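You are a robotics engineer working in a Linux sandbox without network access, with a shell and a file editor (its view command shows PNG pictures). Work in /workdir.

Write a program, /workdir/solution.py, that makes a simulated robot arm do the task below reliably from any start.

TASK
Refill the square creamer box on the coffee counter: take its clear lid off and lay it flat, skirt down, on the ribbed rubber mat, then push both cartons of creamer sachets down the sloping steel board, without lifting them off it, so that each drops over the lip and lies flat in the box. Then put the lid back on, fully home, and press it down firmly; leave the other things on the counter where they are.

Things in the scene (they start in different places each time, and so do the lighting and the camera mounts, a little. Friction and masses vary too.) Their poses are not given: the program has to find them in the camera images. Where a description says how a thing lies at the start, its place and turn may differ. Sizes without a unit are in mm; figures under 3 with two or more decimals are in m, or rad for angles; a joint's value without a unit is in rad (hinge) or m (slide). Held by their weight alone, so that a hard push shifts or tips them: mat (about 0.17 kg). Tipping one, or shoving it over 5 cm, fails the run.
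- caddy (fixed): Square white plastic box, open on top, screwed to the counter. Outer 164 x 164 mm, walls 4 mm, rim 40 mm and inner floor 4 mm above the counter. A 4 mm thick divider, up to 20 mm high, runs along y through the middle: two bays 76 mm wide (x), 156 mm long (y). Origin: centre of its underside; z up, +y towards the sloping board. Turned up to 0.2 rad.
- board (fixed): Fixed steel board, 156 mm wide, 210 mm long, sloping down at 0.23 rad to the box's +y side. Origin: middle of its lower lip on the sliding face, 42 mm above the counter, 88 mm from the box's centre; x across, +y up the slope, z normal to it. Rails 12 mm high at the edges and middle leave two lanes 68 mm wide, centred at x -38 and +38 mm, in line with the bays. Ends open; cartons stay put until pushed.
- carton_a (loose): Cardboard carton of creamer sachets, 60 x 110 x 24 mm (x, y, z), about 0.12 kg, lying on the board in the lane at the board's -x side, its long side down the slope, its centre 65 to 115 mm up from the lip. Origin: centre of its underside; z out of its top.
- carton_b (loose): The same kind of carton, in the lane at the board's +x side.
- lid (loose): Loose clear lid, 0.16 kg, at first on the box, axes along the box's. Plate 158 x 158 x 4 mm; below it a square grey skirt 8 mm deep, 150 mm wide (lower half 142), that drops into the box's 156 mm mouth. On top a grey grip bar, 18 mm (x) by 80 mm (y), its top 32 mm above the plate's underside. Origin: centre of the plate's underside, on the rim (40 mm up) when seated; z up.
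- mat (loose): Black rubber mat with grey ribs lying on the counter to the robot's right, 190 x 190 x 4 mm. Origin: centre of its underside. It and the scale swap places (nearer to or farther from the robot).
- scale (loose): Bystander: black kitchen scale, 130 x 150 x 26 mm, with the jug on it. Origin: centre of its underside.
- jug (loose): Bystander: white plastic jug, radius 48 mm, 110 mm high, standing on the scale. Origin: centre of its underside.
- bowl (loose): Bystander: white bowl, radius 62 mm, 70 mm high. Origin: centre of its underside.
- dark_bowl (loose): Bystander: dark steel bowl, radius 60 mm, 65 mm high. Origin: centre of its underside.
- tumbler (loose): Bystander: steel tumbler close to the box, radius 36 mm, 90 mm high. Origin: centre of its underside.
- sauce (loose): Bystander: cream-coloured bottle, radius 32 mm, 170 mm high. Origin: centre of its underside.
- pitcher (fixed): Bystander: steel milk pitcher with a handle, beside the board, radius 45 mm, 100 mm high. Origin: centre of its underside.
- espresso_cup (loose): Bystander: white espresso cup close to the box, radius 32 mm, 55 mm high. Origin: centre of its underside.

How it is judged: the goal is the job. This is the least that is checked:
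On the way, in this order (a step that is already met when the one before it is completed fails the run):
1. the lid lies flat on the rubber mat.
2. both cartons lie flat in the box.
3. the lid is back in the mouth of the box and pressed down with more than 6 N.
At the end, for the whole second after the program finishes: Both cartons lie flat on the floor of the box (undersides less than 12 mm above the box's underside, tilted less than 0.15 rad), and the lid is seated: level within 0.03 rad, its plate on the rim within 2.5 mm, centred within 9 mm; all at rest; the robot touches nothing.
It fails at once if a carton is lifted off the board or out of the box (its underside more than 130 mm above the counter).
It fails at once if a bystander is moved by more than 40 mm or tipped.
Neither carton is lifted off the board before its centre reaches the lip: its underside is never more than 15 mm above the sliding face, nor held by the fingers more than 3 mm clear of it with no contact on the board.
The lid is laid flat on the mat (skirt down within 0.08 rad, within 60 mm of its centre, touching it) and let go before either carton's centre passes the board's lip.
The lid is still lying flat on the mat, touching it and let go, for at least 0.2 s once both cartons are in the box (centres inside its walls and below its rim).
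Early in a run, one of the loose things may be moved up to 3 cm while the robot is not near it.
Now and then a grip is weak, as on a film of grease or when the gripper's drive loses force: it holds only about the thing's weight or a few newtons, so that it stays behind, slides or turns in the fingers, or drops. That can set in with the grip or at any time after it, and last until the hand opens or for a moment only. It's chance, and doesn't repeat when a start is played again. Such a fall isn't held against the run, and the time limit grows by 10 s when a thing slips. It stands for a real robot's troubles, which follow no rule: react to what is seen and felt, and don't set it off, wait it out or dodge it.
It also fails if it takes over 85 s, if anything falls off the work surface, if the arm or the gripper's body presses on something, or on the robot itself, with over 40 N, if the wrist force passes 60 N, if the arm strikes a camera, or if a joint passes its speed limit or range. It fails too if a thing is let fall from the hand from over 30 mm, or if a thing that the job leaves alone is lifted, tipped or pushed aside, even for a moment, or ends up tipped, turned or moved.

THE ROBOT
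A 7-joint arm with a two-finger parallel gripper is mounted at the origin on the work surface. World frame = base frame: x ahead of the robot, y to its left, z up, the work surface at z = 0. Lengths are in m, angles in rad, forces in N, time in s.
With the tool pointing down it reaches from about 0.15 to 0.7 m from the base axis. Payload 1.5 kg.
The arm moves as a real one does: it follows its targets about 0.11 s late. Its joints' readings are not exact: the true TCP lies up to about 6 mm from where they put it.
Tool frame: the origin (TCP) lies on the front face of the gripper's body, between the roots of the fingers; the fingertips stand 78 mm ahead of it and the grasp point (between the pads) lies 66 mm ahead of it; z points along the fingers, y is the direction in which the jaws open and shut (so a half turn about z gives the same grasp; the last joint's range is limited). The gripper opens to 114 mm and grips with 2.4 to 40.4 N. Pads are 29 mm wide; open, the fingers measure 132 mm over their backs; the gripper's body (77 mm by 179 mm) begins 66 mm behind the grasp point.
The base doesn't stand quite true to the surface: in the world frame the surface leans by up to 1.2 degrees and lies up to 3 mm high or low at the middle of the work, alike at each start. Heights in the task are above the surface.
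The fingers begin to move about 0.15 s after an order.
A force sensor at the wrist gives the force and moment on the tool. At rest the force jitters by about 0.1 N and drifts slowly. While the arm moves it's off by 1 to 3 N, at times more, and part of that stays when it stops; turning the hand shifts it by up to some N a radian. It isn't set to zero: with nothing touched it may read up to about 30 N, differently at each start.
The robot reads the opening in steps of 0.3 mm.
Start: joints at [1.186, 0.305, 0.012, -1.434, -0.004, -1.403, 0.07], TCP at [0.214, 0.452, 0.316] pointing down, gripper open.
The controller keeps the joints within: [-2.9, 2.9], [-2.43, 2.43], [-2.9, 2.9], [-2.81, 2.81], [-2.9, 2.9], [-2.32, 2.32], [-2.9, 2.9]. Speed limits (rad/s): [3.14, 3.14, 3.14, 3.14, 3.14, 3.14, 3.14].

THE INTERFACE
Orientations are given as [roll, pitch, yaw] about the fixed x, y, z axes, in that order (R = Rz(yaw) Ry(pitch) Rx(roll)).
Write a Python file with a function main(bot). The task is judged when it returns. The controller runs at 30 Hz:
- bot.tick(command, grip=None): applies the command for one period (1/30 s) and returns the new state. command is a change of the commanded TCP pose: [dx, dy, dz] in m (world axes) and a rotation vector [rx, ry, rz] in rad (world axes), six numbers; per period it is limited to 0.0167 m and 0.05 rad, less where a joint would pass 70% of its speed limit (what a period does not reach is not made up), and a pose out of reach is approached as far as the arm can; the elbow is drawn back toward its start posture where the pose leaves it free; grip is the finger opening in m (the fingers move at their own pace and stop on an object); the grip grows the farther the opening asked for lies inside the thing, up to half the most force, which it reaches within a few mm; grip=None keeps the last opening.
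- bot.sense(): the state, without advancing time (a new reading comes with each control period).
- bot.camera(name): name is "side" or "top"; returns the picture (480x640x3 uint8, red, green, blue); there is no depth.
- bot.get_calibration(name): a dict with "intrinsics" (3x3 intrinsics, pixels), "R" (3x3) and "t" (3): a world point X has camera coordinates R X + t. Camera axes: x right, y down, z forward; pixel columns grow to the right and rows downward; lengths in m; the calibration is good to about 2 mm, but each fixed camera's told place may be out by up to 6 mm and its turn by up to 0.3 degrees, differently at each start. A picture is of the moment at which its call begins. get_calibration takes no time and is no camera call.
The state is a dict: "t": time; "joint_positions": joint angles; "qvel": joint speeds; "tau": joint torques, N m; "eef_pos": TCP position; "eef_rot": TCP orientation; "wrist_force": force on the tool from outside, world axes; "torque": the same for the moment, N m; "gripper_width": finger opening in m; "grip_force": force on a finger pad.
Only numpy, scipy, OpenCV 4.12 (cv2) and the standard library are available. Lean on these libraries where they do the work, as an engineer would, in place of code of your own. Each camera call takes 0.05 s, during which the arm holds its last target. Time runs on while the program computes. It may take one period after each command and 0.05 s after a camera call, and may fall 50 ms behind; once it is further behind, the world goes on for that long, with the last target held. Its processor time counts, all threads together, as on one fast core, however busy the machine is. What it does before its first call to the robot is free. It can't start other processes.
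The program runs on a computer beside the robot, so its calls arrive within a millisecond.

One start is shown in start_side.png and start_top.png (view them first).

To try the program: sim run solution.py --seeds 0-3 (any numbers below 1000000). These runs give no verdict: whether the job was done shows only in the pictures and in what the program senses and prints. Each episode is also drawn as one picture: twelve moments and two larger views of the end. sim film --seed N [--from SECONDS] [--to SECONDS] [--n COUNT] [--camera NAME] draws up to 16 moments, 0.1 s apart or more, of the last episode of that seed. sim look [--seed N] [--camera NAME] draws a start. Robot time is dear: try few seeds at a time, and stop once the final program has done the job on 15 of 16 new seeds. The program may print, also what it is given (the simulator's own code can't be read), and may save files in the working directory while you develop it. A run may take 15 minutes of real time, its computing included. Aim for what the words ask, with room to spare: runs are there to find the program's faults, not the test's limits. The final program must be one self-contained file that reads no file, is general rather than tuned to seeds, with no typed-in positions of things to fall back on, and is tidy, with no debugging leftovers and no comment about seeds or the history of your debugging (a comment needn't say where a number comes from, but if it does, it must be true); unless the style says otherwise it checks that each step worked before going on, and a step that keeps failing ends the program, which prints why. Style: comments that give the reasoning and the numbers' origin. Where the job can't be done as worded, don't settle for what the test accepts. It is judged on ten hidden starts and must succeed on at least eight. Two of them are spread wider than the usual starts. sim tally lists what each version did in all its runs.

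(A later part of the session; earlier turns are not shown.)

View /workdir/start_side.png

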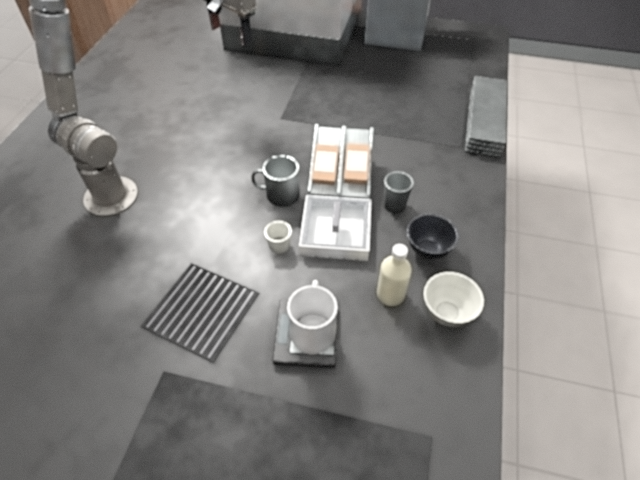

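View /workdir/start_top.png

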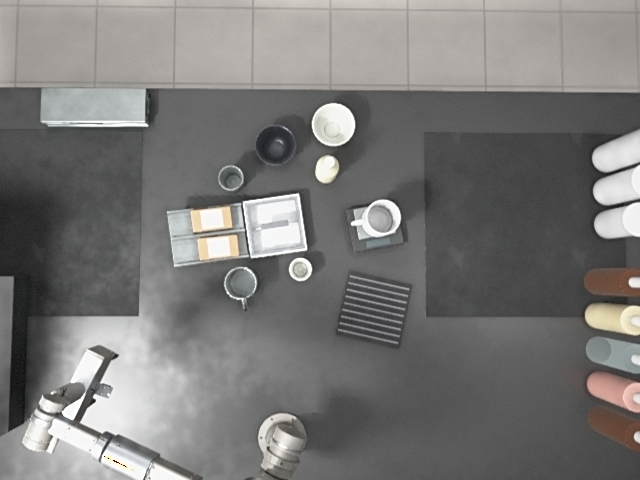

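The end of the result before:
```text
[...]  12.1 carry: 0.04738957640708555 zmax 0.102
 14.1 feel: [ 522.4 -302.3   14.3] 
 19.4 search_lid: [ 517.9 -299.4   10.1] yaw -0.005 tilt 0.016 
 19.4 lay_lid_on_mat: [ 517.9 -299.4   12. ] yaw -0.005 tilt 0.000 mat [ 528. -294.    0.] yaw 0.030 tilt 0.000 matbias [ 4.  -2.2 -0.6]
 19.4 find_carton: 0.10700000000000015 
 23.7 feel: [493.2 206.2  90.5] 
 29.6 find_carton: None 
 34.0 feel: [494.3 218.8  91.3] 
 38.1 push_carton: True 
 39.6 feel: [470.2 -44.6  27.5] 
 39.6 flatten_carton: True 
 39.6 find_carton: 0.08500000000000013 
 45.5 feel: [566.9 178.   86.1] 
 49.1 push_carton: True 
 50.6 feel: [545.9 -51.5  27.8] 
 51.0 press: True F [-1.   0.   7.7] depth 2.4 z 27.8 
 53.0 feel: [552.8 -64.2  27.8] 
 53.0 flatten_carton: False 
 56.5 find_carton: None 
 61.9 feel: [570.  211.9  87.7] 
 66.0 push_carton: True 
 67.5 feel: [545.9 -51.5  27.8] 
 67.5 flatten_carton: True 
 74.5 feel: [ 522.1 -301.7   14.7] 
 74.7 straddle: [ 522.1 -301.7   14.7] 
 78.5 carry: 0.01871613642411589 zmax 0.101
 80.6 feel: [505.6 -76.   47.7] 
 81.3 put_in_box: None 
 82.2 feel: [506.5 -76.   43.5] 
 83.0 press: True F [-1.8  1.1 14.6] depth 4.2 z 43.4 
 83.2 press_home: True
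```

```bash
cd /workdir; cat -n solution.py | sed -n 1,420p
```

```bash
cd /workdir; cat -n solution.py | sed -n '421,$p'; awk 'length>105{print FILENAME": "FNR": "length}' solution.py; python3 -m pyflakes solution.py
```

```text
     1	"""Refill the creamer box: lid onto the mat, both cartons down the board, lid back on.
     2	
     3	The two fixed cameras place things only to about 1 cm in the arm's frame, while the lid has
     4	3 mm of play in the box. So the pictures say where to go, and touch gives the last millimetres.
     5	Units are m, rad, N and s. Sizes come from the task's description unless a comment says otherwise.
     6	"""
     7	from collections import deque, namedtuple
     8	
     9	import cv2
    10	import numpy as np
    11	from scipy.optimize import differential_evolution, least_squares
    12	from scipy.spatial.transform import Rotation
    13	
    14	cv2.setNumThreads(1)  # processor time is summed over threads, so more of them gain nothing
    15	
    16	EX, EY, UP = np.eye(3)
    17	
    18	BOX_HALF, RIM = 0.082, 0.040
    19	SLOPE, BOARD_LENGTH = 0.23, 0.210
    20	LIP = np.array([0.0, 0.088, 0.042])  # the board's origin in the box's frame
    21	LANES = (-0.038, 0.038)
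    22	CARTON_HALF = 0.055
    23	CARTON_TOP = 0.028  # of a carton flat in the box: floor 4 mm + carton 24 mm
    24	MAT_TOP = 0.004
    25	LID_HALF, PLATE, SKIRT = 0.079, 0.004, 0.008
    26	BAR_WIDTH, BAR_TOP = 0.018, 0.032
    27	PLAY = 0.003  # of the 150 mm skirt in the 156 mm mouth, each way
    28	FINGER = 0.078  # from the TCP to the fingertips
    29	PAD_HALF = 0.0145
    30	
    31	# Open vessels as (rim radius, rim height above the counter), the easiest to recognise first.
    32	VESSELS = {"jug": (0.048, 0.136), "bowl": (0.062, 0.070), "dark_bowl": (0.060, 0.065),
    33	           "espresso_cup": (0.032, 0.055), "tumbler": (0.036, 0.090), "pitcher": (0.045, 0.100)}
    34	SAUCE = (0.032, 0.170)
    35	HANDLE = 0.035  # how far the jug's handle stands out, judged from the pictures
    36	
    37	
    38	class Failure(Exception):
    39	    """A step that cannot be completed; the message says why."""
    40	
    41	
    42	class Pose(namedtuple("Pose", "pos rot")):
    43	    """A rigid pose: position and scipy Rotation."""
    44	
    45	    @classmethod
    46	    def flat(cls, x, y, yaw, z=0.0):
    47	        return cls(np.array([x, y, z]), Rotation.from_euler("z", yaw))
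    48	
    49	    @property
    50	    def yaw(self):
    51	        x, y, _ = self.rot.apply(EX)
    52	        return np.arctan2(y, x)
    53	
    54	    @property
    55	    def tilt(self):
    56	        return np.arccos(min(1.0, self.rot.apply(UP)[2]))
    57	
    58	    def world(self, points):
    59	        return np.asarray(points) @ self.rot.as_matrix().T + self.pos
    60	
    61	    def local(self, points):
    62	        return (np.asarray(points) - self.pos) @ self.rot.as_matrix()
    63	
    64	
    65	def wrap(angle, period):
    66	    """The equivalent of `angle` nearest to zero."""
    67	    return (angle + period / 2) % period - period / 2
    68	
    69	
    70	def on_board(points):
    71	    """Board coordinates to box coordinates."""
    72	    return Pose(LIP, Rotation.from_euler("x", SLOPE)).world(points)
    73	
    74	
    75	# ------------------------------------------------------------------------------------ vision
    76	
    77	CELL = 0.003  # grid of the plan views: about one pixel of the top camera
    78	WORKSPACE = np.array([[-0.03, -0.69], [1.05, 0.69]])  # the arm's reach plus room for templates
    79	
    80	
    81	class View:
    82	    """A picture with the projection that belongs to it."""
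    83	
    84	    def __init__(self, rgb, projection):
    85	        self.rgb = rgb.astype(np.float32)
    86	        self.grey = cv2.cvtColor(self.rgb, cv2.COLOR_RGB2GRAY)
    87	        self.P = projection
    88	        self.eye = -np.linalg.solve(projection[:, :3], projection[:, 3])
    89	
    90	    def project(self, points):
    91	        h = points @ self.P[:, :3].T + self.P[:, 3]
    92	        return h[..., :2] / h[..., 2:]
    93	
    94	    def plan(self, image, z, area):
    95	        """`image` seen from straight above, true at height z; rows run along x, columns along y."""
    96	        to_world = np.array([[0, CELL, area[0, 0]], [CELL, 0, area[0, 1]], [0, 0, z], [0, 0, 1]])
    97	        rows, cols = np.round((area[1] - area[0]) / CELL).astype(int)
    98	        return cv2.warpPerspective(image, self.P @ to_world, (cols, rows),
    99	                                   flags=cv2.INTER_LINEAR | cv2.WARP_INVERSE_MAP,
   100	                                   borderMode=cv2.BORDER_REPLICATE)
   101	
   102	
   103	def sample(image, pixels):
   104	    """Bilinear values of `image` at an (m, n, 2) array of pixels."""
   105	    return cv2.remap(image, pixels.astype(np.float32), None, cv2.INTER_LINEAR,
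   106	                     borderMode=cv2.BORDER_REPLICATE)
   107	
   108	
   109	def around(point, half):
   110	    return np.array([point[:2] - half, point[:2] + half])
   111	
   112	
   113	def grid(half, yaw=0.0):
   114	    """Object coordinates of the cells of a square template, for an object turned by `yaw`."""
   115	    steps = np.arange(-int(half / CELL), int(half / CELL) + 1) * CELL
   116	    x, y = np.meshgrid(steps, steps, indexing="ij")
   117	    return np.cos(yaw) * x + np.sin(yaw) * y, np.cos(yaw) * y - np.sin(yaw) * x
   118	
   119	
   120	def rectangle(x, y, half_x, half_y):
   121	    return (np.clip((half_x - abs(x)) / CELL + 0.5, 0, 1)
   122	            * np.clip((half_y - abs(y)) / CELL + 0.5, 0, 1))
   123	
   124	
   125	def band_pass(image, fine, coarse):
   126	    image = image.astype(np.float32)
   127	    return cv2.GaussianBlur(image, (0, 0), fine) - cv2.GaussianBlur(image, (0, 0), coarse)
   128	
   129	
   130	def places(area, shape):
   131	    """World (x, y) of every cell of a plan view."""
   132	    return area[0] + CELL * np.moveaxis(np.indices(shape), 0, -1)
   133	
   134	
   135	def match(plan, area, shape, half, yaws, band):
   136	    """Rows of (score, x, y, yaw) where a bright `shape` fits a plan view, best first.
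   137	
   138	    The band-pass removes shading and tanh caps the contrast at about 10 grey levels, so the
   139	    score (1 at most) tells how much of the pattern is there, whatever the lighting.
   140	    """
   141	    detail = np.tanh(band_pass(plan, *band) / 10)
   142	    templates = (band_pass(shape(*grid(half, yaw)), *band) for yaw in yaws)
   143	    scores = np.array([cv2.filter2D(detail, -1, t / abs(t).sum(), borderType=cv2.BORDER_CONSTANT)
   144	                       for t in templates])
   145	    best = scores.max(axis=0)
   146	    peaks = best == cv2.dilate(best, np.ones((7, 7)))
   147	    found = np.c_[best[peaks], places(area, best.shape)[peaks], yaws[scores[:, peaks].argmax(0)]]
   148	    return found[np.argsort(-found[:, 0])]
   149	
   150	
   151	def box_outline(eye):
   152	    """Points, tangents and outward normals of the silhouette of box and board seen from `eye`."""
   153	    edges = []
   154	    for normal in (EX, -EX, -EY):
   155	        # A wall that faces the camera ends at the counter, any other at the rim.
   156	        middle = BOX_HALF * normal + (0 if eye @ normal > BOX_HALF else RIM) * UP
   157	        along = 0.07 * np.cross(UP, normal)
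   158	        edges.append((middle - along, middle + along, normal))
   159	    for side in (1, -1):
   160	        if side * eye[0] < 0.12:  # from farther out the rail's flank would hide its edge
   161	            rail = on_board([[side * 0.078, 0.01, 0.012], [side * 0.078, 0.2, 0.012]])
   162	            edges.append((*rail, side * EX))
   163	    edges.append((*on_board([[-0.065, BOARD_LENGTH, 0], [0.065, BOARD_LENGTH, 0]]), EY))
   164	    rows = [(p, (b - a) / np.linalg.norm(b - a), n) for a, b, n in edges
   165	            for p in np.linspace(a, b, 20)]
   166	    return np.array(rows).transpose(1, 0, 2)
   167	
   168	
   169	def fit_box(view, guess, reaches):
   170	    """Refine the box's (x, y, yaw) on its bright-to-dark outline, looking `reaches` pixels around.
   171	
   172	    Also returns the share of the outline that agrees with the result.
   173	    """
   174	    for reach in reaches:
   175	        pose = Pose.flat(*guess)
   176	        points, tangents, normals = box_outline(pose.local(view.eye))
   177	        pixels = view.project(pose.world(points))
   178	        along = view.project(pose.world(points + 1e-3 * tangents)) - pixels
   179	        outward = view.project(pose.world(points + 1e-3 * normals)) - pixels
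   180	        across = along[:, ::-1] * [1, -1] / np.linalg.norm(along, axis=1, keepdims=True)
   181	        across *= np.sign(np.sum(across * outward, axis=1, keepdims=True))
   182	        offsets = np.arange(-reach, reach + 0.01, 0.125)
   183	        line = pixels[:, None] + offsets[:, None] * across[:, None]
   184	        half_step = 0.7 * across[:, None]
   185	        drop = sample(view.grey, line - half_step) - sample(view.grey, line + half_step)
   186	        edge = pixels + offsets[drop.argmax(axis=1), None] * across
   187	        weight = np.clip(drop.max(axis=1) / 30, 0, 1)
   188	
   189	        def residuals(p):
   190	            return weight * np.sum((view.project(Pose.flat(*p).world(points)) - edge) * across, 1)
   191	
   192	        fit = least_squares(residuals, guess, loss="cauchy", f_scale=0.5, x_scale=[1, 1, 10])
   193	        guess = fit.x
   194	    return guess, np.mean((abs(fit.fun) < 0.8) & (weight > 0.5))
   195	
   196	
   197	def rim_scores(view, radius, height, area):
   198	    """For each place, how well the edges around it follow a circle (1: all the way round)."""
   199	    plan = cv2.GaussianBlur(view.plan(view.grey, height, area), (0, 0), 0.8)
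   200	    gradient = (cv2.Sobel(plan, -1, 0, 1) + 1j * cv2.Sobel(plan, -1, 1, 0)) / 8
   201	    # Squaring doubles the angle, so light-to-dark and dark-to-light edges count alike.
   202	    edges = gradient ** 2 / (abs(gradient) ** 2 + 16)
   203	    x, y = grid(radius + 0.01)
   204	    ring = np.exp(-((np.hypot(x, y) - radius + 0.001) / CELL) ** 2)
   205	    ring = ring / ring.sum() * np.exp(2j * np.arctan2(y, x))
   206	    return sum(cv2.filter2D(part(edges).astype(np.float32), -1, part(ring))
   207	               for part in (np.real, np.imag))
   208	
   209	
   210	def balanced(view):
   211	    """The picture with the lamp's tint taken out; most of what it shows is grey counter."""
   212	    tint = np.median((view.rgb / (view.grey[..., None] + 1))[::8, ::8], axis=(0, 1))
   213	    return view.rgb / tint
   214	
   215	
   216	def sauce_scores(view, area):
   217	    """How cream-coloured (yellowish, yet not orange) each place is at half the bottle's height."""
   218	    red, green, blue = cv2.split(view.plan(balanced(view), SAUCE[1] / 2, area))
   219	    cream = np.minimum(red, green) - blue - abs(red - green)
   220	    # The floor can be beige too; in the pictures it begins beyond 0.95 m.
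   221	    cream[np.linalg.norm(places(area, cream.shape), axis=-1) > 0.95] = 0
   222	    return cv2.blur(np.clip(cream / 10, 0, 1), (15, 15))
   223	
   224	
   225	def likeness(view, grey, box):
   226	    """A picture in which the lid's grey skirt and bar are bright lines on any background.
   227	
   228	    Over the white box, where `grey` was measured, that is closeness to it. On the dark counter
   229	    the light differs and the lid is simply the brighter thing, so the mark is set higher.
   230	    Any edge from dark to white passes through the grey too; its steepness gives it away.
   231	    """
   232	    corners = [(x, y, z) for x in (-BOX_HALF, BOX_HALF) for y in (-BOX_HALF, BOX_HALF) for z in (0, RIM)]
   233	    mark = np.full_like(view.grey, grey + 40)
   234	    cv2.fillConvexPoly(mark, cv2.convexHull(view.project(box.world(corners)).round().astype(np.int32)), grey)
   235	    image = cv2.GaussianBlur(view.grey, (0, 0), 0.5)
   236	    steepness = cv2.magnitude(cv2.Sobel(image, -1, 1, 0), cv2.Sobel(image, -1, 0, 1)) / 8
   237	    return -np.minimum(np.maximum(abs(image - mark), 1.5 * steepness), 110)
   238	
   239	
   240	def lid_probes():
   241	    """Triples of points on the lid: one on its opaque grey parts and one to either side of it.
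   242	
   243	    From above the skirt shows as a line 72 mm from the centre (measured in the pictures).
   244	    """
   245	    skirt = [[(0.072 + d) * n + s * np.cross(UP, n) - 0.003 * UP for d in (0, -0.010, 0.010)]
   246	             for n in (EX, EY, -EX, -EY) for s in np.linspace(-0.06, 0.06, 13)]
   247	    bar = [[(side * x, y, BAR_TOP) for x in (0.004, 0.014, 0.014)]
   248	           for side in (1, -1) for y in np.linspace(-0.034, 0.034, 9)]
   249	    bar += [[(x, side * y, BAR_TOP) for y in (0.035, 0.045, 0.045)]
   250	            for side in (1, -1) for x in (-0.005, 0, 0.005)]
   251	    return np.array(skirt + bar)
   252	
   253	
   254	class Eyes:
   255	    """Finds things in the two cameras. Positions are in a frame that the box ties together."""
   256	
   257	    def __init__(self, bot):
   258	        self.bot = bot
   259	        self.projections = {}
   260	        for name in ("top", "side"):
   261	            c = bot.get_calibration(name)
   262	            self.projections[name] = np.asarray(c["intrinsics"]) @ np.c_[c["R"], c["t"]]
   263	        self.look()
   264	        self.box = self.register_on_box()
   265	        self.look()
   266	        bar = self.box.world([[[0, y, RIM + BAR_TOP] for y in np.linspace(-0.03, 0.03, 13)]])
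   267	        self.lid_greys = [float(np.median(sample(view.grey, view.project(bar))))
   268	                          for view in (self.top, self.side)]
   269	        self.things = {}
   270	
   271	    def look(self):
   272	        self.top, self.side = (View(self.bot.camera(name), projection)
   273	                               for name, projection in self.projections.items())
   274	
   275	    def register_on_box(self):
   276	        """Find the box, and shift both cameras so that they agree on its place.
   277	
   278	        Their errors are independent and of like size, so the mean of the two is taken.
   279	        """
   280	        def box_and_board(x, y):
   281	            return rectangle(x, y, BOX_HALF, BOX_HALF) + rectangle(x, y - 0.193, 0.080, 0.105)
   282	
   283	        plan = self.top.plan(self.top.grey, RIM, WORKSPACE)
   284	        yaws = np.arange(-0.44, 0.45, 0.04)  # twice the stated turn
   285	        score, *guess = match(plan, WORKSPACE, box_and_board, 0.33, yaws, (1, 4))[0]
   286	        top, top_share = fit_box(self.top, guess, (5, 2.5, 2))
   287	        if score < 0.35 or top_share < 0.5:
   288	            raise Failure("the box is not to be seen in the top camera")
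   289	        side, side_share = fit_box(self.side, top, (8, 4, 2, 2))
   290	        if side_share < 0.35 or np.linalg.norm(side[:2] - top[:2]) > 0.03:
   291	            side = top
   292	        middle = (top[:2] + side[:2]) / 2
   293	        for projection, seen in zip(self.projections.values(), (top, side)):
   294	            projection[:, 3] += projection[:, :2] @ (seen[:2] - middle)
   295	        return Pose.flat(*middle, top[2])
   296	
   297	    def find_mat(self, last=None):
   298	        """The mat, by its nine ribs (20 mm apart and 176 mm long in the pictures), or None."""
   299	        def ribs(x, y):
   300	            return sum(rectangle(x - 0.02 * k, y, 0.002, 0.088) for k in range(-4, 5))
   301	
   302	        if last is None:
   303	            area, yaws = WORKSPACE, np.arange(0, np.pi, 0.06)
   304	        else:
   305	            area, yaws = around(last.pos, 0.18), last.yaw + np.arange(-0.3, 0.31, 0.03)
   306	        plan = self.top.plan(self.top.grey, MAT_TOP, area)
   307	        score, *pose = match(plan, area, ribs, 0.135, yaws, (0.7, 3))[0]
   308	        return Pose.flat(*pose) if score > 0.45 else None
   309	
   310	    def survey(self):
   311	        """Find the bystanders, or follow them if known, as name: (place, radius, height).
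   312	
   313	        A rim falls on one place in both plan views only when they are made at its own height.
   314	        """
   315	        for name, (radius, height) in {**VESSELS, "sauce": SAUCE}.items():
   316	            area = around(self.things[name][0], 0.12) if name in self.things else WORKSPACE
   317	            top, side = (sauce_scores(view, area) if name == "sauce"
   318	                         else rim_scores(view, radius, height, area)
   319	                         for view in (self.top, self.side))
   320	            scores = np.minimum(top, cv2.dilate(side, np.ones((5, 5))))  # 6 mm of disagreement
   321	            cells = places(area, scores.shape)
   322	            for other, (place, _, _) in self.things.items():
   323	                distance = np.linalg.norm(cells - place, axis=-1)
   324	                scores[distance > 0.045 if other == name else distance < 0.05] = 0
   325	            if scores.max() > 0.5:
   326	                place = cells.reshape(-1, 2)[scores.argmax()]
   327	                self.things[name] = (place, radius + HANDLE * (name == "jug"), height)
   328	
   329	    def find_carton(self, lane):
   330	        """How far up the board the middle of this lane's carton is, or None if the lane is empty."""
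   331	        along = np.arange(-0.06, 0.27, 0.001)
   332	        points = [[(lane + x, y, 0.024) for y in along] for x in np.linspace(-0.02, 0.02, 9)]
   333	        pixels = self.top.project(self.box.world(on_board(points)))
   334	        red, _, blue = cv2.split(sample(balanced(self.top), pixels))
   335	        orange = np.mean(red - blue > 0.12 * red + 5, axis=0)
   336	        # In the pictures its top is orange for about 24 mm at each end, with a white label between.
   337	        offset = abs(np.arange(-0.07, 0.0705, 0.001))
   338	        ends = (offset > CARTON_HALF - 0.024) & (offset < CARTON_HALF)
   339	        scores = np.convolve(orange, ends / ends.sum() - ~ends / (~ends).sum(), "same")
   340	        scores[along < 0] = 0
   341	        return along[scores.argmax()] if scores.max() > 0.55 else None
   342	
   343	    def find_lid(self, near, within):
   344	        """The lid's full pose, lying skirt down within `within` of `near`, or None.
   345	
   346	        The plate is clear, so this goes by skirt and bar: a template in the top view gives
   347	        first guesses, and both views together then give height and tilt.
   348	        """
   349	        def skirt_and_bar(x, y):
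   350	            return (rectangle(x, y, 0.076, 0.076) - rectangle(x, y, 0.068, 0.068)
   351	                    + rectangle(x, y, 0.009, 0.04))
   352	
   353	        views = (self.top, self.side)
   354	        images = [likeness(view, grey, self.box) for view, grey in zip(views, self.lid_greys)]
   355	        probes = lid_probes()
   356	        on_bar = probes[:, 0, 2] > 0
   357	
   358	        def pose_of(p):
   359	            # Height is varied along the top camera's ray, which keeps the parameters independent.
   360	            x, y, z, roll, pitch, yaw = p
   361	            eye = self.top.eye
   362	            xy = eye[:2] + (np.stack([x, y], -1) - eye[:2]) * ((eye[2] - z) / (eye[2] - RIM))[..., None]
   363	            return Pose(np.concatenate([xy, z[..., None]], -1),
   364	                        Rotation.from_euler("xyz", np.stack([roll, pitch, yaw], -1)))
   365	
   366	        def cost(p):
   367	            pos, rot = pose_of(p.reshape(6, -1))
   368	            points = probes.reshape(-1, 3) @ rot.as_matrix().transpose(0, 2, 1) + pos[:, None]
   369	            total = 0
   370	            for view, image, weight in zip(views, images, (0.65, 0.35)):
   371	                value = sample(image, view.project(points)).reshape(len(pos), -1, 3)
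   372	                line = np.tanh((value[..., :1] - value[..., 1:]) / 25)
   373	                line = (line.min(axis=2) + line.mean(axis=2)) / 2
   374	                total -= weight * (0.65 * line[:, ~on_bar].mean(1) + 0.35 * line[:, on_bar].mean(1))
   375	            return total
   376	
   377	        def fit(x, y, yaw, heights, tilt):
   378	            bounds = [(x - 0.012, x + 0.012), (y - 0.012, y + 0.012), heights, (-tilt, tilt),
   379	                      (-tilt, tilt), (yaw - 0.15, yaw + 0.15)]
   380	            return differential_evolution(cost, bounds, popsize=12, maxiter=50, tol=0.005, rng=0,
   381	                                          polish=False, vectorized=True, updating="deferred")
   382	
   383	        def fit_resting(x, y, yaw):
   384	            # Over the box the side view shows little of the lid, but there the rim must carry it.
   385	            if abs(self.box.local([x, y, 0])[:2]).max() < 0.06:
   386	                return fit(x, y, yaw, (RIM, RIM + SKIRT), 0.08)
   387	            # Elsewhere it lies flat unless leaning fits clearly better (the ribs can mimic a skirt).
   388	            flat = fit(x, y, yaw, (-0.006, 0.02), 0.03)
   389	            leaning = fit(x, y, yaw, (SKIRT, 0.11), 0.6)
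   390	            return leaning if leaning.fun < flat.fun - 0.03 else flat
   391	
   392	        area = around(near, within + 0.11)
   393	        plan = self.top.plan(images[0], RIM, area)
   394	        found = match(plan, area, skirt_and_bar, 0.125, np.arange(0, np.pi, 0.05), (0.8, 3))
   395	        found = found[np.linalg.norm(found[:, 1:3] - near[:2], axis=1) < within]
   396	        # The square skirt fits a quarter turn on as well; only the bar tells the two apart.
   397	        fits = [fit_resting(x, y, yaw + turn) for score, x, y, yaw in found[:3]
   398	                if score > 0.75 * found[0, 0] for turn in (0, np.pi / 2)]
   399	        best = min(fits, key=lambda result: result.fun, default=None)
   400	        return pose_of(best.x) if best is not None and best.fun < -0.3 else None
   401	
   402	
   403	# --------------------------------------------------------------------------------------- arm
   404	
   405	RATE = 30
   406	# The hand's frame sits between the fingertips, with z up along the fingers and x across the jaws.
   407	HAND_TO_TOOL = Rotation.from_euler("xyz", [np.pi, 0, np.pi / 2])
   408	# Fitted to logged joint angles and TCP poses: shoulder height, wrist to fingertips, and
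   409	# shoulder to wrist (0.81 when stretched; 0.78 keeps the elbow clear of the singularity).
   410	SHOULDER, WRIST, REACH = 0.202, 0.319, 0.78
   411	SENSOR = 0.17  # from the fingertips up to the force sensor, going by the moments of touches
   412	START_TCP = np.array([0.214, 0.452, 0.316])  # here the arm hides nothing from either camera
   413	TRAVEL = 0.19  # fingertip height that clears everything, the 170 mm bottle included
   414	FEEL_SPEED = 0.018  # at this speed the arm's lag adds about 6 N to a touch
   415	
   416	
   417	class Bump(Failure):
   418	    """The hand met a force that it did not expect."""
   419	
   420
```

```text
   421	class Slipped(Failure):
   422	    """The lid is not in the fingers."""
   423	
   424	
   425	def hand_at(position, yaw, roll=0.0, pitch=0.0):
   426	    return np.array([*position, roll, pitch, yaw])
   427	
   428	
   429	def reachable_yaw(yaw, period, position, near, spare=0.0):
   430	    """The equivalent of `yaw` closest to `near` that the last joint can give at `position`.
   431	
   432	    With the hand down that joint stands at azimuth - yaw - pi/2, and ends at -2.9.
   433	    """
   434	    most = np.arctan2(position[1], position[0]) + 1.2 - spare
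   435	    options = most - (most - yaw) % period - np.arange(0, np.pi - 0.01, period)
   436	    return options[abs(options - near).argmin()]
   437	
   438	
   439	class Arm:
   440	    """Moves the hand, given as [x, y, z, roll, pitch, yaw], and watches the force and the grip."""
   441	
   442	    def __init__(self, bot):
   443	        self.bot = bot
   444	        self.state = bot.sense()
   445	        # Commands are increments, so their sum is kept here. It begins at the stated start, not
   446	        # at the first reading, in which the arm still sags by a few mm.
   447	        yaw = (self.tcp.rot * HAND_TO_TOOL.inv()).as_euler("xyz")[2]
   448	        self.hand = hand_at(START_TCP - FINGER * UP, yaw)
   449	        self.sent = Pose(START_TCP, Rotation.from_euler("z", yaw) * HAND_TO_TOOL)
   450	        self.wrenches = deque([np.r_[self.state["wrist_force"], self.state["torque"]]], maxlen=RATE)
   451	        self.zero = self.wrenches[0]
   452	        self.holding = False
   453	
   454	    @property
   455	    def tcp(self):
   456	        return Pose(np.array(self.state["eef_pos"]), Rotation.from_euler("xyz", self.state["eef_rot"]))
   457	
   458	    @property
   459	    def tip(self):
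   460	        return self.tcp.world(FINGER * UP)
   461	
   462	    @property
   463	    def force(self):
   464	        return (self.wrenches[-1] - self.zero)[:3]
   465	
   466	    def step(self, hand, grip=None):
   467	        """Command `hand` for one period, leaning it outward where the arm would be too short."""
   468	        rot = Rotation.from_euler("xyz", hand[3:])
   469	        wrist = hand[:3] + WRIST * rot.apply(UP)
   470	        radius = np.hypot(*wrist[:2])
   471	        excess = radius - np.sqrt(REACH ** 2 - (wrist[2] - SHOULDER) ** 2)
   472	        if excess > 0:
   473	            rot = Rotation.from_rotvec(np.cross(wrist, UP) / radius * excess / WRIST) * rot
   474	        target = Pose(hand[:3] + FINGER * rot.apply(UP), rot * HAND_TO_TOOL)
   475	        turn = (target.rot * self.sent.rot.inv()).as_rotvec()
   476	        self.state = self.bot.tick(np.r_[target.pos - self.sent.pos, turn], grip)
   477	        self.hand, self.sent = hand, target
   478	        self.wrenches.append(np.r_[self.state["wrist_force"], self.state["torque"]])
   479	        if self.holding and self.state["gripper_width"] < BAR_WIDTH - 0.005:
   480	            self.holding = False
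   481	            raise Slipped("the lid slipped out of the fingers")
   482	
   483	    def wait(self, seconds, grip=None):
   484	        for _ in range(round(seconds * RATE)):
   485	            self.step(self.hand, grip)
   486	
   487	    def settle(self, seconds=0.3):
   488	        """Come to rest in free air and zero the force, making up any motion the controller dropped."""
   489	        self.wait(seconds)
   490	        if (np.linalg.norm(self.tcp.pos - self.sent.pos) > 0.006
   491	                or (self.tcp.rot * self.sent.rot.inv()).magnitude() > 0.025):
   492	            self.wait(0.8)  # joint friction: the arm only creeps onto its target
   493	            self.sent = self.tcp
   494	            self.wait(0.4)
   495	        self.zero = np.mean(list(self.wrenches)[-5:], axis=0)
   496	
   497	    def follow(self, path, speed, grip=None, limit=25.0):
   498	        """Run along rows of hand poses, starting and ending gently; stop at `limit` newtons."""
   499	        # A radian counts as the way that takes as long at 1.2 rad/s (the controller allows 1.5).
   500	        steps = np.diff(path, axis=0)
   501	        lengths = np.maximum(np.linalg.norm(steps[:, :3], axis=1),
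   502	                             np.linalg.norm(steps[:, 3:], axis=1) * speed / 1.2)
   503	        way = np.r_[0, np.cumsum(lengths)]
   504	        # A cosine ramp peaks at pi/2 of its mean speed; the root holds it to 1 m/s^2.
   505	        ticks = int(RATE * max(np.pi / 2 * way[-1] / speed, 2.2 * np.sqrt(way[-1]))) + 2
   506	        for done in way[-1] * (1 - np.cos(np.pi * np.arange(1, ticks + 1) / ticks)) / 2:
   507	            self.step(np.array([np.interp(done, way, column) for column in path.T]), grip)
   508	            if np.linalg.norm(self.force) > limit:
   509	                force = np.linalg.norm(self.force)
   510	                self.step(np.r_[self.tip, self.hand[3:]])
   511	                raise Bump(f"the hand ran into something with {force:.0f} N")
   512	
   513	    def move(self, hand, speed=0.4, **options):
   514	        self.follow(np.array([self.hand, hand]), speed, **options)
   515	
   516	    def shift(self, offset, **options):
   517	        self.move(self.hand + np.r_[offset, 0, 0, 0], **options)
   518	
   519	    def rise_to(self, z, **options):
   520	        self.shift((z - self.hand[2]) * UP, **options)
   521	
   522	    def travel(self, position, yaw, grip=None):
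   523	        """Take the empty hand up over everything and across to above `position`."""
   524	        if self.hand[2] < TRAVEL - 0.001:
   525	            self.rise_to(TRAVEL)
   526	        self.move(hand_at([*position[:2], TRAVEL], yaw), speed=0.45, grip=grip)
   527	        self.settle()
   528	
   529	    def feel(self, direction, distance, force=2.5):
   530	        """Advance slowly until `force` resists. Returns where the fingertips were then, or None."""
   531	        for _ in range(int(distance / FEEL_SPEED * RATE)):
   532	            self.step(self.hand + np.r_[direction * FEEL_SPEED / RATE, 0, 0, 0])
   533	            if -self.force @ direction > force:
   534	                contact = self.tip
   535	                # The command runs ahead of the arm; taking the lead back keeps the force low.
   536	                lead = (self.hand[:3] - contact) @ direction
   537	                self.step(self.hand - np.r_[lead * direction, 0, 0, 0])
   538	                return contact
   539	        return None
   540	
   541	    def first_support(self):
   542	        """Where, from the hand's axis, the force of the downward touch just made first came up."""
   543	        recent = np.array(self.wrenches) - self.zero
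   544	        first = recent[recent[:, 2] > 2.0][:2].sum(axis=0)
   545	        force, moment = first[:3], first[3:]
   546	        return (np.cross(UP, moment) - SENSOR * force) / force[2]
   547	
   548	    def press(self, force, seconds):
   549	        """Bear down on what is being touched; True once `force` has been held for `seconds`.
   550	
   551	        Joint friction swallows the first millimetres of command, so it sinks until the force comes.
   552	        """
   553	        deepest, held = self.tip[2] - 0.025, 0
   554	        for _ in range(3 * RATE):
   555	            sink = np.clip(1e-4 * (force + 2 - self.force[2]), -6e-4, 5e-4)
   556	            self.step(np.r_[self.hand[:2], max(self.hand[2] - sink, deepest), self.hand[3:]])
   557	            held += self.force[2] > force
   558	            if held >= seconds * RATE:
   559	                return True
   560	        return False
   561	
   562	    def set_fingers(self, opening):
   563	        """Order an opening and wait until the fingers have stopped."""
   564	        self.wait(0.25, opening)
   565	        for _ in range(RATE):
   566	            before = self.state["gripper_width"]
   567	            self.wait(2 / RATE)
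   568	            if abs(self.state["gripper_width"] - before) < 0.0005:
   569	                break
   570	
   571	
   572	# --------------------------------------------------------------------------------------- job
   573	
   574	ATTEMPTS = 4
   575	STRADDLE = 0.050  # opening around the bar: 16 mm to spare on each side
   576	SQUEEZE = BAR_WIDTH - 0.010  # far enough inside the bar for the full grip, and shows when it is lost
   577	GRIP_HEIGHT = 0.004  # of the fingertips above the plate
   578	HANG = GRIP_HEIGHT + PLATE + SKIRT  # from the fingertips down to the held lid's skirt
   579	SAG = 0.028  # the held lid can hang this much lower if it has slid or turned in the fingers
   580	PUSHER = 0.016  # opening for pushing: two points of contact keep the carton straight in its lane
   581	CAUGHT = 0.0012  # with one side caught on the skirt's 4 mm step the lid's middle is 2 mm too high
   582	SET_DOWN = 6.0  # enough to turn a tilted lid flat between the pads
   583	PRESS = 12.0  # twice the 6 N asked for, far below the 60 N that the wrist may take
   584	
   585	
   586	def plan_carry(start, goal, box, things):
   587	    """A low path for the held lid between two hand poses, as rows of hand poses.
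   588	
   589	    A lid that slips should have a short fall onto bare counter. So among curves that bow out
   590	    to different sides the one is taken that needs the least height and passes least near things.
   591	    """
   592	    bows = np.mgrid[-0.3:0.31:0.03, -0.3:0.31:0.03].reshape(2, -1).T
   593	    u = np.linspace(0, 1, 40)[:, None]
   594	    paths = np.tile(start + u * (goal - start), (len(bows), 1, 1))
   595	    paths[..., :2] += 2 * u * (1 - u) * bows[:, None]
   596	    cos, sin = np.cos(paths[..., 5]), np.sin(paths[..., 5])
   597	
   598	    # What the cameras have missed could be anywhere, so it has to be cleared all the way.
   599	    missed = [height for name, (_, height) in {**VESSELS, "sauce": SAUCE}.items() if name not in things]
   600	    tallest = np.full(len(bows), max([RIM + 0.015] + missed))  # the board's rails end 14 mm over the rim
   601	    crowding = np.zeros(len(bows))
   602	    for place, radius, height in things.values():
   603	        dx, dy = np.moveaxis(place - paths[..., :2], -1, 0)
   604	        outside = np.maximum(abs(np.array([cos * dx + sin * dy, cos * dy - sin * dx])) - LID_HALF, 0)
   605	        gap = np.hypot(*outside) - radius
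   606	        # 30 mm covers the cameras' error and the gripper's body; at the ends the lid lies as close as it lies.
   607	        needed = np.clip(np.minimum(gap[:, 0], gap[:, -1]) - 0.003, 0.008, 0.03)
   608	        tallest = np.where(gap.min(axis=1) < needed, np.maximum(tallest, height), tallest)
   609	        crowding += np.mean(np.clip(1 - gap / 0.05, 0, 2) ** 2, axis=1)
   610	
   611	    length = np.linalg.norm(np.diff(paths[..., :2], axis=1), axis=2).sum(axis=1)
   612	    radii = np.linalg.norm(paths[..., :2], axis=2)
   613	    up_board = box.local(paths[..., :3])[..., 1]
   614	    barred = ((radii.min(axis=1) < min(0.28, radii[0, 0], radii[0, -1]) - 0.005)
   615	              | (up_board.max(axis=1) > max(up_board[0, 0], up_board[0, -1]) + 0.005))
   616	    choice = np.argmin(10 * tallest + crowding + 2 * length + 100 * barred)
   617	    path = paths[choice]
   618	    path[:, 2] = max(tallest[choice] + SAG + HANG, start[2] + SAG)
   619	    return path
   620	
   621	
   622	class Job:
   623	    def __init__(self, bot):
   624	        self.eyes = Eyes(bot)
   625	        self.arm = Arm(bot)
   626	        self.box = self.eyes.box
   627	        self.mat = self.eyes.find_mat()
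   628	        if self.mat is None:
   629	            raise Failure("the mat is not to be seen")
   630	        self.eyes.survey()
   631	        self.seat = None  # fingertips on the middle of the seated lid's plate, found by touch
   632	        self.bias = np.zeros(3)  # arm's frame minus cameras' frame, at the box
   633	        self.mat_bias = None  # the same at the mat, once the lid has been laid there
   634	
   635	    def run(self):
   636	        self.measure_seat()
   637	        lid = self.lay_lid_on_mat()
   638	        self.fill_box()
   639	        self.close_box(lid)
   640	        self.arm.rise_to(TRAVEL)
   641	
   642	    # ---- handling the lid
   643	
   644	    def measure_seat(self):
   645	        """Feel where the lid sits in the box; ends with the open fingers around the bar."""
   646	        arm, across = self.arm, self.box.rot.apply(-EX)  # away from the bottle, which may be close
   647	        arm.travel(self.box.pos, self.box.yaw, STRADDLE)
   648	        arm.rise_to(RIM + PLATE + 0.014)
   649	        arm.settle()
   650	        plate = arm.feel(-UP, 0.028)
   651	        if plate is None:
   652	            raise Failure("no lid was felt on the box")
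   653	        arm.rise_to(plate[2] + 2 * GRIP_HEIGHT)
   654	        arm.settle(0.25)
   655	        # One finger slides the lid up to the box's wall, from where the middle is a known way back.
   656	        # The sliding takes about 1 N. The lid's place along the bar needs no such care: it goes
   657	        # back as it came out.
   658	        wall = arm.feel(across, 0.04, force=3.0)
   659	        if wall is None:
   660	            raise Failure("the lid's bar was not felt")
   661	        centre = wall - across * ((arm.state["gripper_width"] - BAR_WIDTH) / 2 + PLAY)
   662	        self.bias = ((centre - self.box.pos) @ across * across + (plate[2] - RIM - PLATE) * UP)
   663	        self.seat = self.box.pos + (RIM + PLATE) * UP + self.bias
   664	        arm.move(hand_at(self.seat + GRIP_HEIGHT * UP, self.box.yaw), speed=0.05)
   665	
   666	    def bias_at(self, position):
   667	        """Arm's frame minus cameras' frame at `position`, between the places where it is known."""
   668	        if self.mat_bias is None:
   669	            return self.bias
   670	        to_box, to_mat = (np.linalg.norm((position - p.pos)[:2]) for p in (self.box, self.mat))
   671	        return (to_mat * self.bias + to_box * self.mat_bias) / (to_box + to_mat)
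   672	
   673	    def stand_back_and_look(self):
   674	        self.arm.travel(START_TCP, self.box.yaw, STRADDLE)
   675	        self.eyes.look()
   676	
   677	    def search_lid(self):
   678	        """Find the lid anywhere between box and mat, with the arm out of both pictures."""
   679	        self.stand_back_and_look()
   680	        span = np.linalg.norm(self.box.pos - self.mat.pos)
   681	        lid = self.eyes.find_lid((self.box.pos + self.mat.pos) / 2, span / 2 + 0.1)
   682	        if lid is None:
   683	            raise Failure("the lid is not to be seen lying skirt down")
   684	        return lid
   685	
   686	    def straddle(self, lid):
   687	        """Bring the open fingers down around the bar, to gripping height.
   688	
   689	        Returns where they touched the plate, or None if they found nothing.
   690	        """
   691	        arm = self.arm
   692	        yaw = reachable_yaw(lid.yaw, np.pi, lid.pos, arm.hand[5])
   693	        # A tilt under 0.12 rad is within the pictures' noise, and the fingers cope with it.
   694	        normal = lid.rot.apply(UP) if lid.tilt > 0.12 else UP
   695	        x, y, z = Rotation.from_euler("z", -yaw).apply(normal)
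   696	        angles = yaw, -np.arcsin(y), np.arctan2(x, z)
   697	        plate = np.r_[lid.pos[:2], max(lid.pos[2], SKIRT)] + PLATE * normal + self.bias_at(lid.pos)
   698	        arm.travel(plate, yaw, STRADDLE)
   699	        arm.move(hand_at(plate + 0.06 * normal, *angles))
   700	        arm.move(hand_at(plate + 0.022 * normal, *angles), speed=0.1)
   701	        arm.settle()
   702	        contact = arm.feel(-normal, 0.05)
   703	        arm.shift(GRIP_HEIGHT * normal)
   704	        return contact
   705	
   706	    def grip(self):
   707	        """Close on the bar, and do it again if the pads report less than half the usual 20 N."""
   708	        arm = self.arm
   709	        arm.wait(0.2)
   710	        for _ in range(ATTEMPTS):
   711	            arm.set_fingers(SQUEEZE)
   712	            if abs(arm.state["gripper_width"] - BAR_WIDTH) > 0.004:
   713	                raise Slipped("the fingers did not close on the bar")
   714	            if arm.state["grip_force"] > 10:
   715	                arm.holding = True
   716	                return
   717	            print("the grip is weak; gripping again")
   718	            arm.set_fingers(STRADDLE)
   719	        raise Failure("the gripper has no force")
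   720	
   721	    def release(self):
   722	        """Open while easing off: if the bar has slid up, the fingertips would scrape over the plate."""
   723	        arm = self.arm
   724	        arm.holding = False
   725	        arm.step(arm.hand + np.r_[GRIP_HEIGHT * UP, 0, 0, 0], STRADDLE)
   726	        arm.set_fingers(STRADDLE)
   727	
   728	    def carry(self, position, yaw):
   729	        """Grip the lid and take it to above `position`; returns the height at which it was gripped."""
   730	        arm = self.arm
   731	        goal = hand_at(position, yaw)
   732	        things = {name: (place + self.bias[:2], radius, height)
   733	                  for name, (place, radius, height) in self.eyes.things.items()}
   734	        start = hand_at(arm.hand[:3], arm.hand[5])
   735	        path = plan_carry(start, goal, self.box, things)
   736	        self.grip()
   737	        gripped = arm.tip[2]
   738	        arm.move(path[0], speed=0.15)
   739	        arm.follow(path, 0.25, limit=15)
   740	        arm.rise_to(position[2] + SAG, speed=0.15, limit=15)
   741	        arm.settle()
   742	        return gripped
   743	
   744	    # ---- step 1: the lid onto the mat
   745	
   746	    def lay_lid_on_mat(self):
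   747	        """Returns the lid's pose as seen lying on the mat."""
   748	        lid = None  # the first attempt starts with the fingers already around the bar
   749	        for _ in range(ATTEMPTS):
   750	            released = None
   751	            try:
   752	                if lid is None or self.straddle(lid) is not None:
   753	                    released = self.put_on_mat()
   754	            except Slipped as slip:
   755	                print(slip)
   756	                self.release()
   757	            lid = self.search_lid()
   758	            # The mat is taken from the last look before the lid covered it; the job allows 60 mm.
   759	            if np.linalg.norm((lid.pos - self.mat.pos)[:2]) < 0.035 and lid.tilt < 0.12:
   760	                if released is not None:
   761	                    self.mat_bias = np.r_[(released - lid.pos)[:2], self.bias[2]]
   762	                return Pose.flat(*lid.pos[:2], lid.yaw, MAT_TOP + SKIRT)
   763	        raise Failure("the lid would not come to lie on the mat")
   764	
   765	    def put_on_mat(self):
   766	        """Carry the lid to the mat and let go of it; returns where the fingertips were."""
   767	        arm = self.arm
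   768	        self.eyes.look()  # something may have been moved since the last look
   769	        self.mat = self.eyes.find_mat(self.mat) or self.mat
   770	        self.eyes.survey()
   771	        # The gripper's body is nearly as long as the mat and comes down lower than jug and bottle,
   772	        # so if one of them is close the lid goes a little to the far side. The mat has 16 mm to spare.
   773	        spot = self.mat.pos + (MAT_TOP + HANG) * UP + self.bias
   774	        for place, radius, height in self.eyes.things.values():
   775	            away = self.mat.pos[:2] - place
   776	            if height > FINGER and np.linalg.norm(away) < radius + 0.13:
   777	                spot[:2] += 0.012 * away / np.linalg.norm(away)
   778	        # Square with the mat, the lid overhangs nowhere.
   779	        self.carry(spot, reachable_yaw(self.mat.yaw, np.pi / 2, spot, arm.hand[5], spare=0.15))
   780	        if arm.feel(-UP, SAG + 0.02, force=SET_DOWN) is None:
   781	            raise Slipped("no lid was felt to come down on the mat")
   782	        released = arm.hand[:3]
   783	        self.release()
   784	        return released
   785	
   786	    # ---- step 2: the cartons into the box
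   787	
   788	    def fill_box(self):
   789	        """Push both cartons in. The latest pictures must show the board."""
   790	        for lane in LANES:
   791	            for _ in range(ATTEMPTS):
   792	                try:
   793	                    if self.push_carton(lane, self.eyes.find_carton(lane)) and self.flatten_carton(lane):
   794	                        break
   795	                except Bump as bump:
   796	                    print(bump)
   797	                    self.arm.shift(self.box.rot.apply([0, 0.008, 0.004]), limit=40)
   798	                print("a carton is not flat in the box yet")
   799	                self.stand_back_and_look()
   800	            else:
   801	                raise Failure("a carton would not come to lie flat in the box")
   802	
   803	    def in_box(self, point):
   804	        """A point given in the box's frame, in the arm's frame."""
   805	        return self.box.world(point) + self.bias
   806	
   807	    def push_carton(self, lane, place):
   808	        """Push the carton at `place` up the board over the lip. False if the fingers landed on it."""
   809	        arm = self.arm
   810	        # 35 mm behind its end: half a pad, the slant of the end face, and the cameras' error.
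   811	        # A carton not seen in its lane may be leaning on the rim; then the whole lane is swept.
   812	        behind = BOARD_LENGTH if place is None else place + CARTON_HALF + 0.035
   813	        start = self.in_box(on_board([lane, behind, 0]))
   814	        start[2] += PAD_HALF * np.tan(SLOPE)  # the pads' uphill edge meets the board first
   815	        # Across the +x lane the gripper's long body would reach out to where the bottle may stand.
   816	        yaw = self.box.yaw - (np.pi / 2 if lane > 0 else 0)
   817	        arm.travel(start, yaw, PUSHER)
   818	        arm.rise_to(start[2] + 0.028)
   819	        arm.settle()
   820	        contact = arm.feel(-UP, 0.036)
   821	        if contact is not None:  # past the board's upper end there is nothing to touch
   822	            if contact[2] > start[2] + 0.011:
   823	                return False
   824	            start[2] = max(contact[2], start[2] - 0.002)
   825	        arm.move(hand_at(start + 0.006 * UP, yaw))
   826	        # One straight stroke, 6 mm clear of board and rim, meets the 24 mm end face low down. The
   827	        # carton tips in, slides along the floor and drops off the rim under the passing fingers.
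   828	        # Sliding it takes about 1 N, so 12 N is a jam.
   829	        arm.move(hand_at(self.in_box([lane, 0.028, RIM + 0.006]), yaw), speed=0.11, limit=12)
   830	        return True
   831	
   832	    def flatten_carton(self, lane):
   833	        """Feel the top of the carton under the fingers; True if it is where a flat one's would be."""
   834	        arm = self.arm
   835	        # 3.5 mm high there is a tilt of 0.05 rad.
   836	        flat = self.in_box([lane, 0, CARTON_TOP])[2]
   837	        arm.settle()
   838	        contact = arm.feel(-UP, arm.hand[2] - flat + 0.005)
   839	        if contact is None:
   840	            return False
   841	        if contact[2] > flat + 0.0035:
   842	            # Wedged against the wall or riding on the divider: bear on it and draw it off both.
   843	            arm.press(5, 0.2)
   844	            arm.shift(self.box.rot.apply([np.sign(lane) * 0.006, -0.012, 0]), speed=0.03)
   845	            arm.rise_to(contact[2] + 0.005)
   846	            arm.settle()
   847	            contact = arm.feel(-UP, arm.hand[2] - flat + 0.005)
   848	        return contact is not None and contact[2] < flat + 0.0035
   849	
   850	    # ---- step 3: the lid back on
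   851	
   852	    def close_box(self, lid):
   853	        self.arm.rise_to(TRAVEL)
   854	        self.eyes.look()
   855	        # Gripped just where it was let go, the lid sits in the hand as before; so a new sighting
   856	        # is used only if it differs by more than the pictures' noise.
   857	        seen = self.eyes.find_lid(lid.pos, 0.06)
   858	        if seen and np.linalg.norm((seen.pos - lid.pos)[:2]) > 0.004:
   859	            lid = Pose.flat(*seen.pos[:2], seen.yaw, lid.pos[2])
   860	        for _ in range(ATTEMPTS):
   861	            try:
   862	                plate = self.straddle(lid)
   863	                if plate is not None:
   864	                    if not self.is_seated(plate):
   865	                        self.put_in_box(plate)
   866	                    if self.press_home():
   867	                        return
   868	                print("the lid is not home yet")
   869	            except Slipped as slip:
   870	                print(slip)
   871	                self.release()
   872	            lid = self.search_lid()
   873	        raise Failure("the lid would not go home in the box")
   874	
   875	    def is_seated(self, plate):
   876	        """Whether a touch on the plate found it where it was at the start."""
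   877	        return abs(plate[2] - self.seat[2]) < CAUGHT and np.linalg.norm(plate - self.seat) < 0.015
   878	
   879	    def put_in_box(self, plate):
   880	        """Carry the lid, whose plate was touched at `plate`, into the box's mouth and let go."""
   881	        arm = self.arm
   882	        gripped = self.carry(self.seat + (GRIP_HEIGHT + SKIRT) * UP, self.box.yaw)
   883	        home = self.seat + (gripped - plate[2]) * UP
   884	
   885	        def lower():
   886	            """How far short of home the lid stops."""
   887	            contact = arm.feel(-UP, arm.hand[2] - home[2] + 0.008, force=SET_DOWN)
   888	            if contact is None:
   889	                raise Slipped("no lid was felt to come down on the box")
   890	            return contact[2] - home[2]
   891	
   892	        def lower_at(offset):
   893	            arm.rise_to(home[2] + SKIRT + 0.009)
   894	            arm.move(np.r_[(home + offset)[:2], arm.hand[2:]])
   895	            arm.settle()
   896	            return lower()
   897	
   898	        height = lower()
   899	        # More than the skirt's depth can only mean that the lid has slid down in the fingers.
   900	        if CAUGHT < height < SKIRT + 0.002:
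   901	            # One side is on the rim, and the moment tells which. Step away from it, by less than the
   902	            # play is wide; by preference along the bar, since across it the fingers centre the lid.
   903	            x, y, _ = self.box.rot.inv().apply(arm.first_support())
   904	            away = -np.sign(y) * EY if abs(y) > 0.4 * abs(x) else -np.sign(x) * EX
   905	            step = 1.5 * PLAY * self.box.rot.apply(away)
   906	            for count in range(1, 4):
   907	                before, height = height, lower_at(count * step)
   908	                if height > before + CAUGHT:
   909	                    lower_at((count - 1) * step)
   910	                # No gain means that it is home already and only hangs low in the fingers.
   911	                if height < CAUGHT or height > before - CAUGHT:
   912	                    break
   913	        self.release()
   914	
   915	    def press_home(self):
   916	        """Press on the plate with the open fingers; True if that was firm and the lid is seated."""
   917	        arm = self.arm
   918	        arm.settle(0.2)
   919	        if arm.feel(-UP, 0.035) is None:
   920	            return False
   921	        firm = arm.press(PRESS, 0.5)
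   922	        plate = arm.tip
   923	        arm.rise_to(plate[2] + GRIP_HEIGHT, limit=40)
   924	        return firm and self.is_seated(plate)
   925	
   926	
   927	def main(bot):
   928	    try:
   929	        Job(bot).run()
   930	    except Failure as failure:
   931	        print(f"Stopped: {failure}.")
   932	    else:
   933	        print("Done: both cartons are in the box and the lid is pressed home.")
solution.py: 234: 109
solution.py: 606: 111
```

```bash
cd /workdir; python3 - <<'E'
exec(open('dev/ed.py').read())
between("def wrap(","def on_board","")
rep("# from farther out the rail's flank would hide its edge","# from farther out the flank is seen beyond the rail's edge")
between("    corners = [(x, y, z)","    image = cv2.Gauss",'''    sides = (-BOX_HALF, BOX_HALF)
    corners = view.project(box.world([(x, y, z) for x in sides for y in sides for z in (0, RIM)]))
    mark = np.full_like(view.grey, grey + 40)
    cv2.fillConvexPoly(mark, cv2.convexHull(corners.round().astype(np.int32)), grey)
''')
rep('''        # 30 mm covers the cameras' error and the gripper's body; at the ends the lid lies as close as it lies.
''','''        # 30 mm covers the cameras' error and the gripper's body. A thing that stands nearer than
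        # that to either end of the path must only not be approached any further.
''')
rep("STRADDLE = 0.050  # opening around the bar: 16 mm to spare on each side","STRADDLE = 0.060  # opening around the bar: 21 mm to spare on each side")
rep("arm.feel(across, 0.04, force=3.0)","arm.feel(across, STRADDLE - BAR_WIDTH + 3 * PLAY, force=3.0)")
rep("lid.pos - self.mat.pos)[:2]) < 0.035 and lid.tilt < 0.12","lid.pos - self.mat.pos)[:2]) < 0.035 and lid.tilt < 0.07")
rep("the job allows 60 mm.","the job allows 60 mm\n            # and 0.08 rad.")
rep("adds about 6 N to a touch","adds only some 5 N to a touch")
rep("Sliding it takes about 1 N,","Sliding it takes under 1 N,")
between('        """Run along rows','        # A radian','        """Run along rows of hand poses, starting and ending gently; back off at `limit` newtons."""\n')
between("        for done in way[-1]","    def move(",'''
        def at(done):
            return np.array([np.interp(done, way, column) for column in path.T])

        for done in way[-1] * (1 - np.cos(np.pi * np.arange(1, ticks + 1) / ticks)) / 2:
            self.step(at(done), grip)
            force = np.linalg.norm(self.force)
            if force > limit:
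                back = done - np.linalg.norm(self.hand[:3] - self.tip) - 0.005
                for retreat in np.linspace(done, back, 5):
                    self.step(at(retreat))
                self.wait(0.4)
                raise Bump(f"the hand ran into something with {force:.0f} N")

''')
rep("                    self.arm.shift(self.box.rot.apply([0, 0.008, 0.004]), limit=40)\n","")
between("        arm.move(hand_at(plate + 0.06","        arm.settle()",'''        try:
            arm.move(hand_at(plate + 0.06 * normal, *angles))
            arm.move(hand_at(plate + 0.022 * normal, *angles), speed=0.1)
        except Bump as bump:
            print(bump)
            return None
''')
rep("or None if they found nothing.","or None if it was not where it was seen.")
rep('''        # 3.5 mm high there is a tilt of 0.05 rad.
        flat = self.in_box([lane, 0, CARTON_TOP])[2]
''','''        flat = self.in_box([lane, 0, CARTON_TOP])[2]
        too_high = flat + 0.0035  # some 70 mm from its front edge, that is a tilt of 0.05 rad
''')
rep("contact[2] > flat + 0.0035","contact[2] > too_high"); rep("contact[2] < flat + 0.0035","contact[2] < too_high")
save()
# score survey on an instrumented copy
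t=s.replace("        if score < 0.35 or","        S['box'].append(score); S['top'].append(top_share)\n        if score < 0.35 or").replace("        if side_share <","        S['side'].append(side_share)\n        if side_share <")
t=t.replace("        return Pose.flat(*pose) if score","        S['mat'].append(score)\n        return Pose.flat(*pose) if score").replace("            if scores.max() > 0.5:","            S[name].append(scores.max())\n            if scores.max() > 0.5:")
t=t.replace("        return along[scores","        S['carton'].append(scores.max())\n        return along[scores").replace("        return pose_of(best.x) if","        S['lid'].append(-best.fun)\n        return pose_of(best.x) if")
open('dev/inst.py','w').write("import collections\nS=collections.defaultdict(list)\n"+t)
E
cat > dev/t9.py <<'E'
import sys,pickle,glob; sys.path.insert(0,'dev')
from inst import *
class B:
    def camera(s,n): return s.p[n]
    def get_calibration(s,n): return s.c[n]
for f in sorted(glob.glob('data/[gr]*.pkl')):
    d=pickle.load(open(f,'rb')); b=B()
    if 'top' in d: b.p={c:d[c][0] for c in('top','side')}; b.c={c:d[c+'_cal'] for c in('top','side')}
    else: b.p={n:i for _,n,i in d['pics'][:2]}; b.c=d['cal']
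    e=Eyes(b); m=e.find_mat(); e.survey(); [e.find_carton(l) for l in LANES]
    if 'pics' in d:
        for i in range(6,len(d['pics']),2):
            b.p={n:im for _,n,im in d['pics'][i:i+2]}; e.look(); e.find_lid((e.box.pos+m.pos)/2,np.linalg.norm(e.box.pos-m.pos)/2+.1)
for k,v in S.items(): print(k,len(v),np.round(np.sort(v)[[0,1,2,len(v)//2,-1]],2))
E
OMP_NUM_THREADS=1 python3 dev/t9.py
```

```text
box 32 [0.5  0.55 0.57 0.64 0.76]
top 32 [0.74 0.89 0.91 0.99 1.  ]
side 32 [0.48 0.48 0.58 0.73 0.98]
mat 32 [0.8  0.8  0.81 0.88 0.91]
jug 32 [0.75 0.76 0.77 0.83 0.86]
bowl 32 [0.7  0.72 0.73 0.87 0.94]
dark_bowl 32 [0.47 0.49 0.5  0.62 0.74]
espresso_cup 32 [0.69 0.69 0.7  0.83 0.87]
tumbler 32 [0.68 0.7  0.7  0.79 0.89]
pitcher 32 [0.42 0.57 0.6  0.71 0.86]
sauce 32 [0.66 0.77 0.77 0.91 0.98]
carton 64 [0.88 0.9  0.92 0.95 0.98]
lid 34 [0.34 0.42 0.46 0.87 0.92]
```

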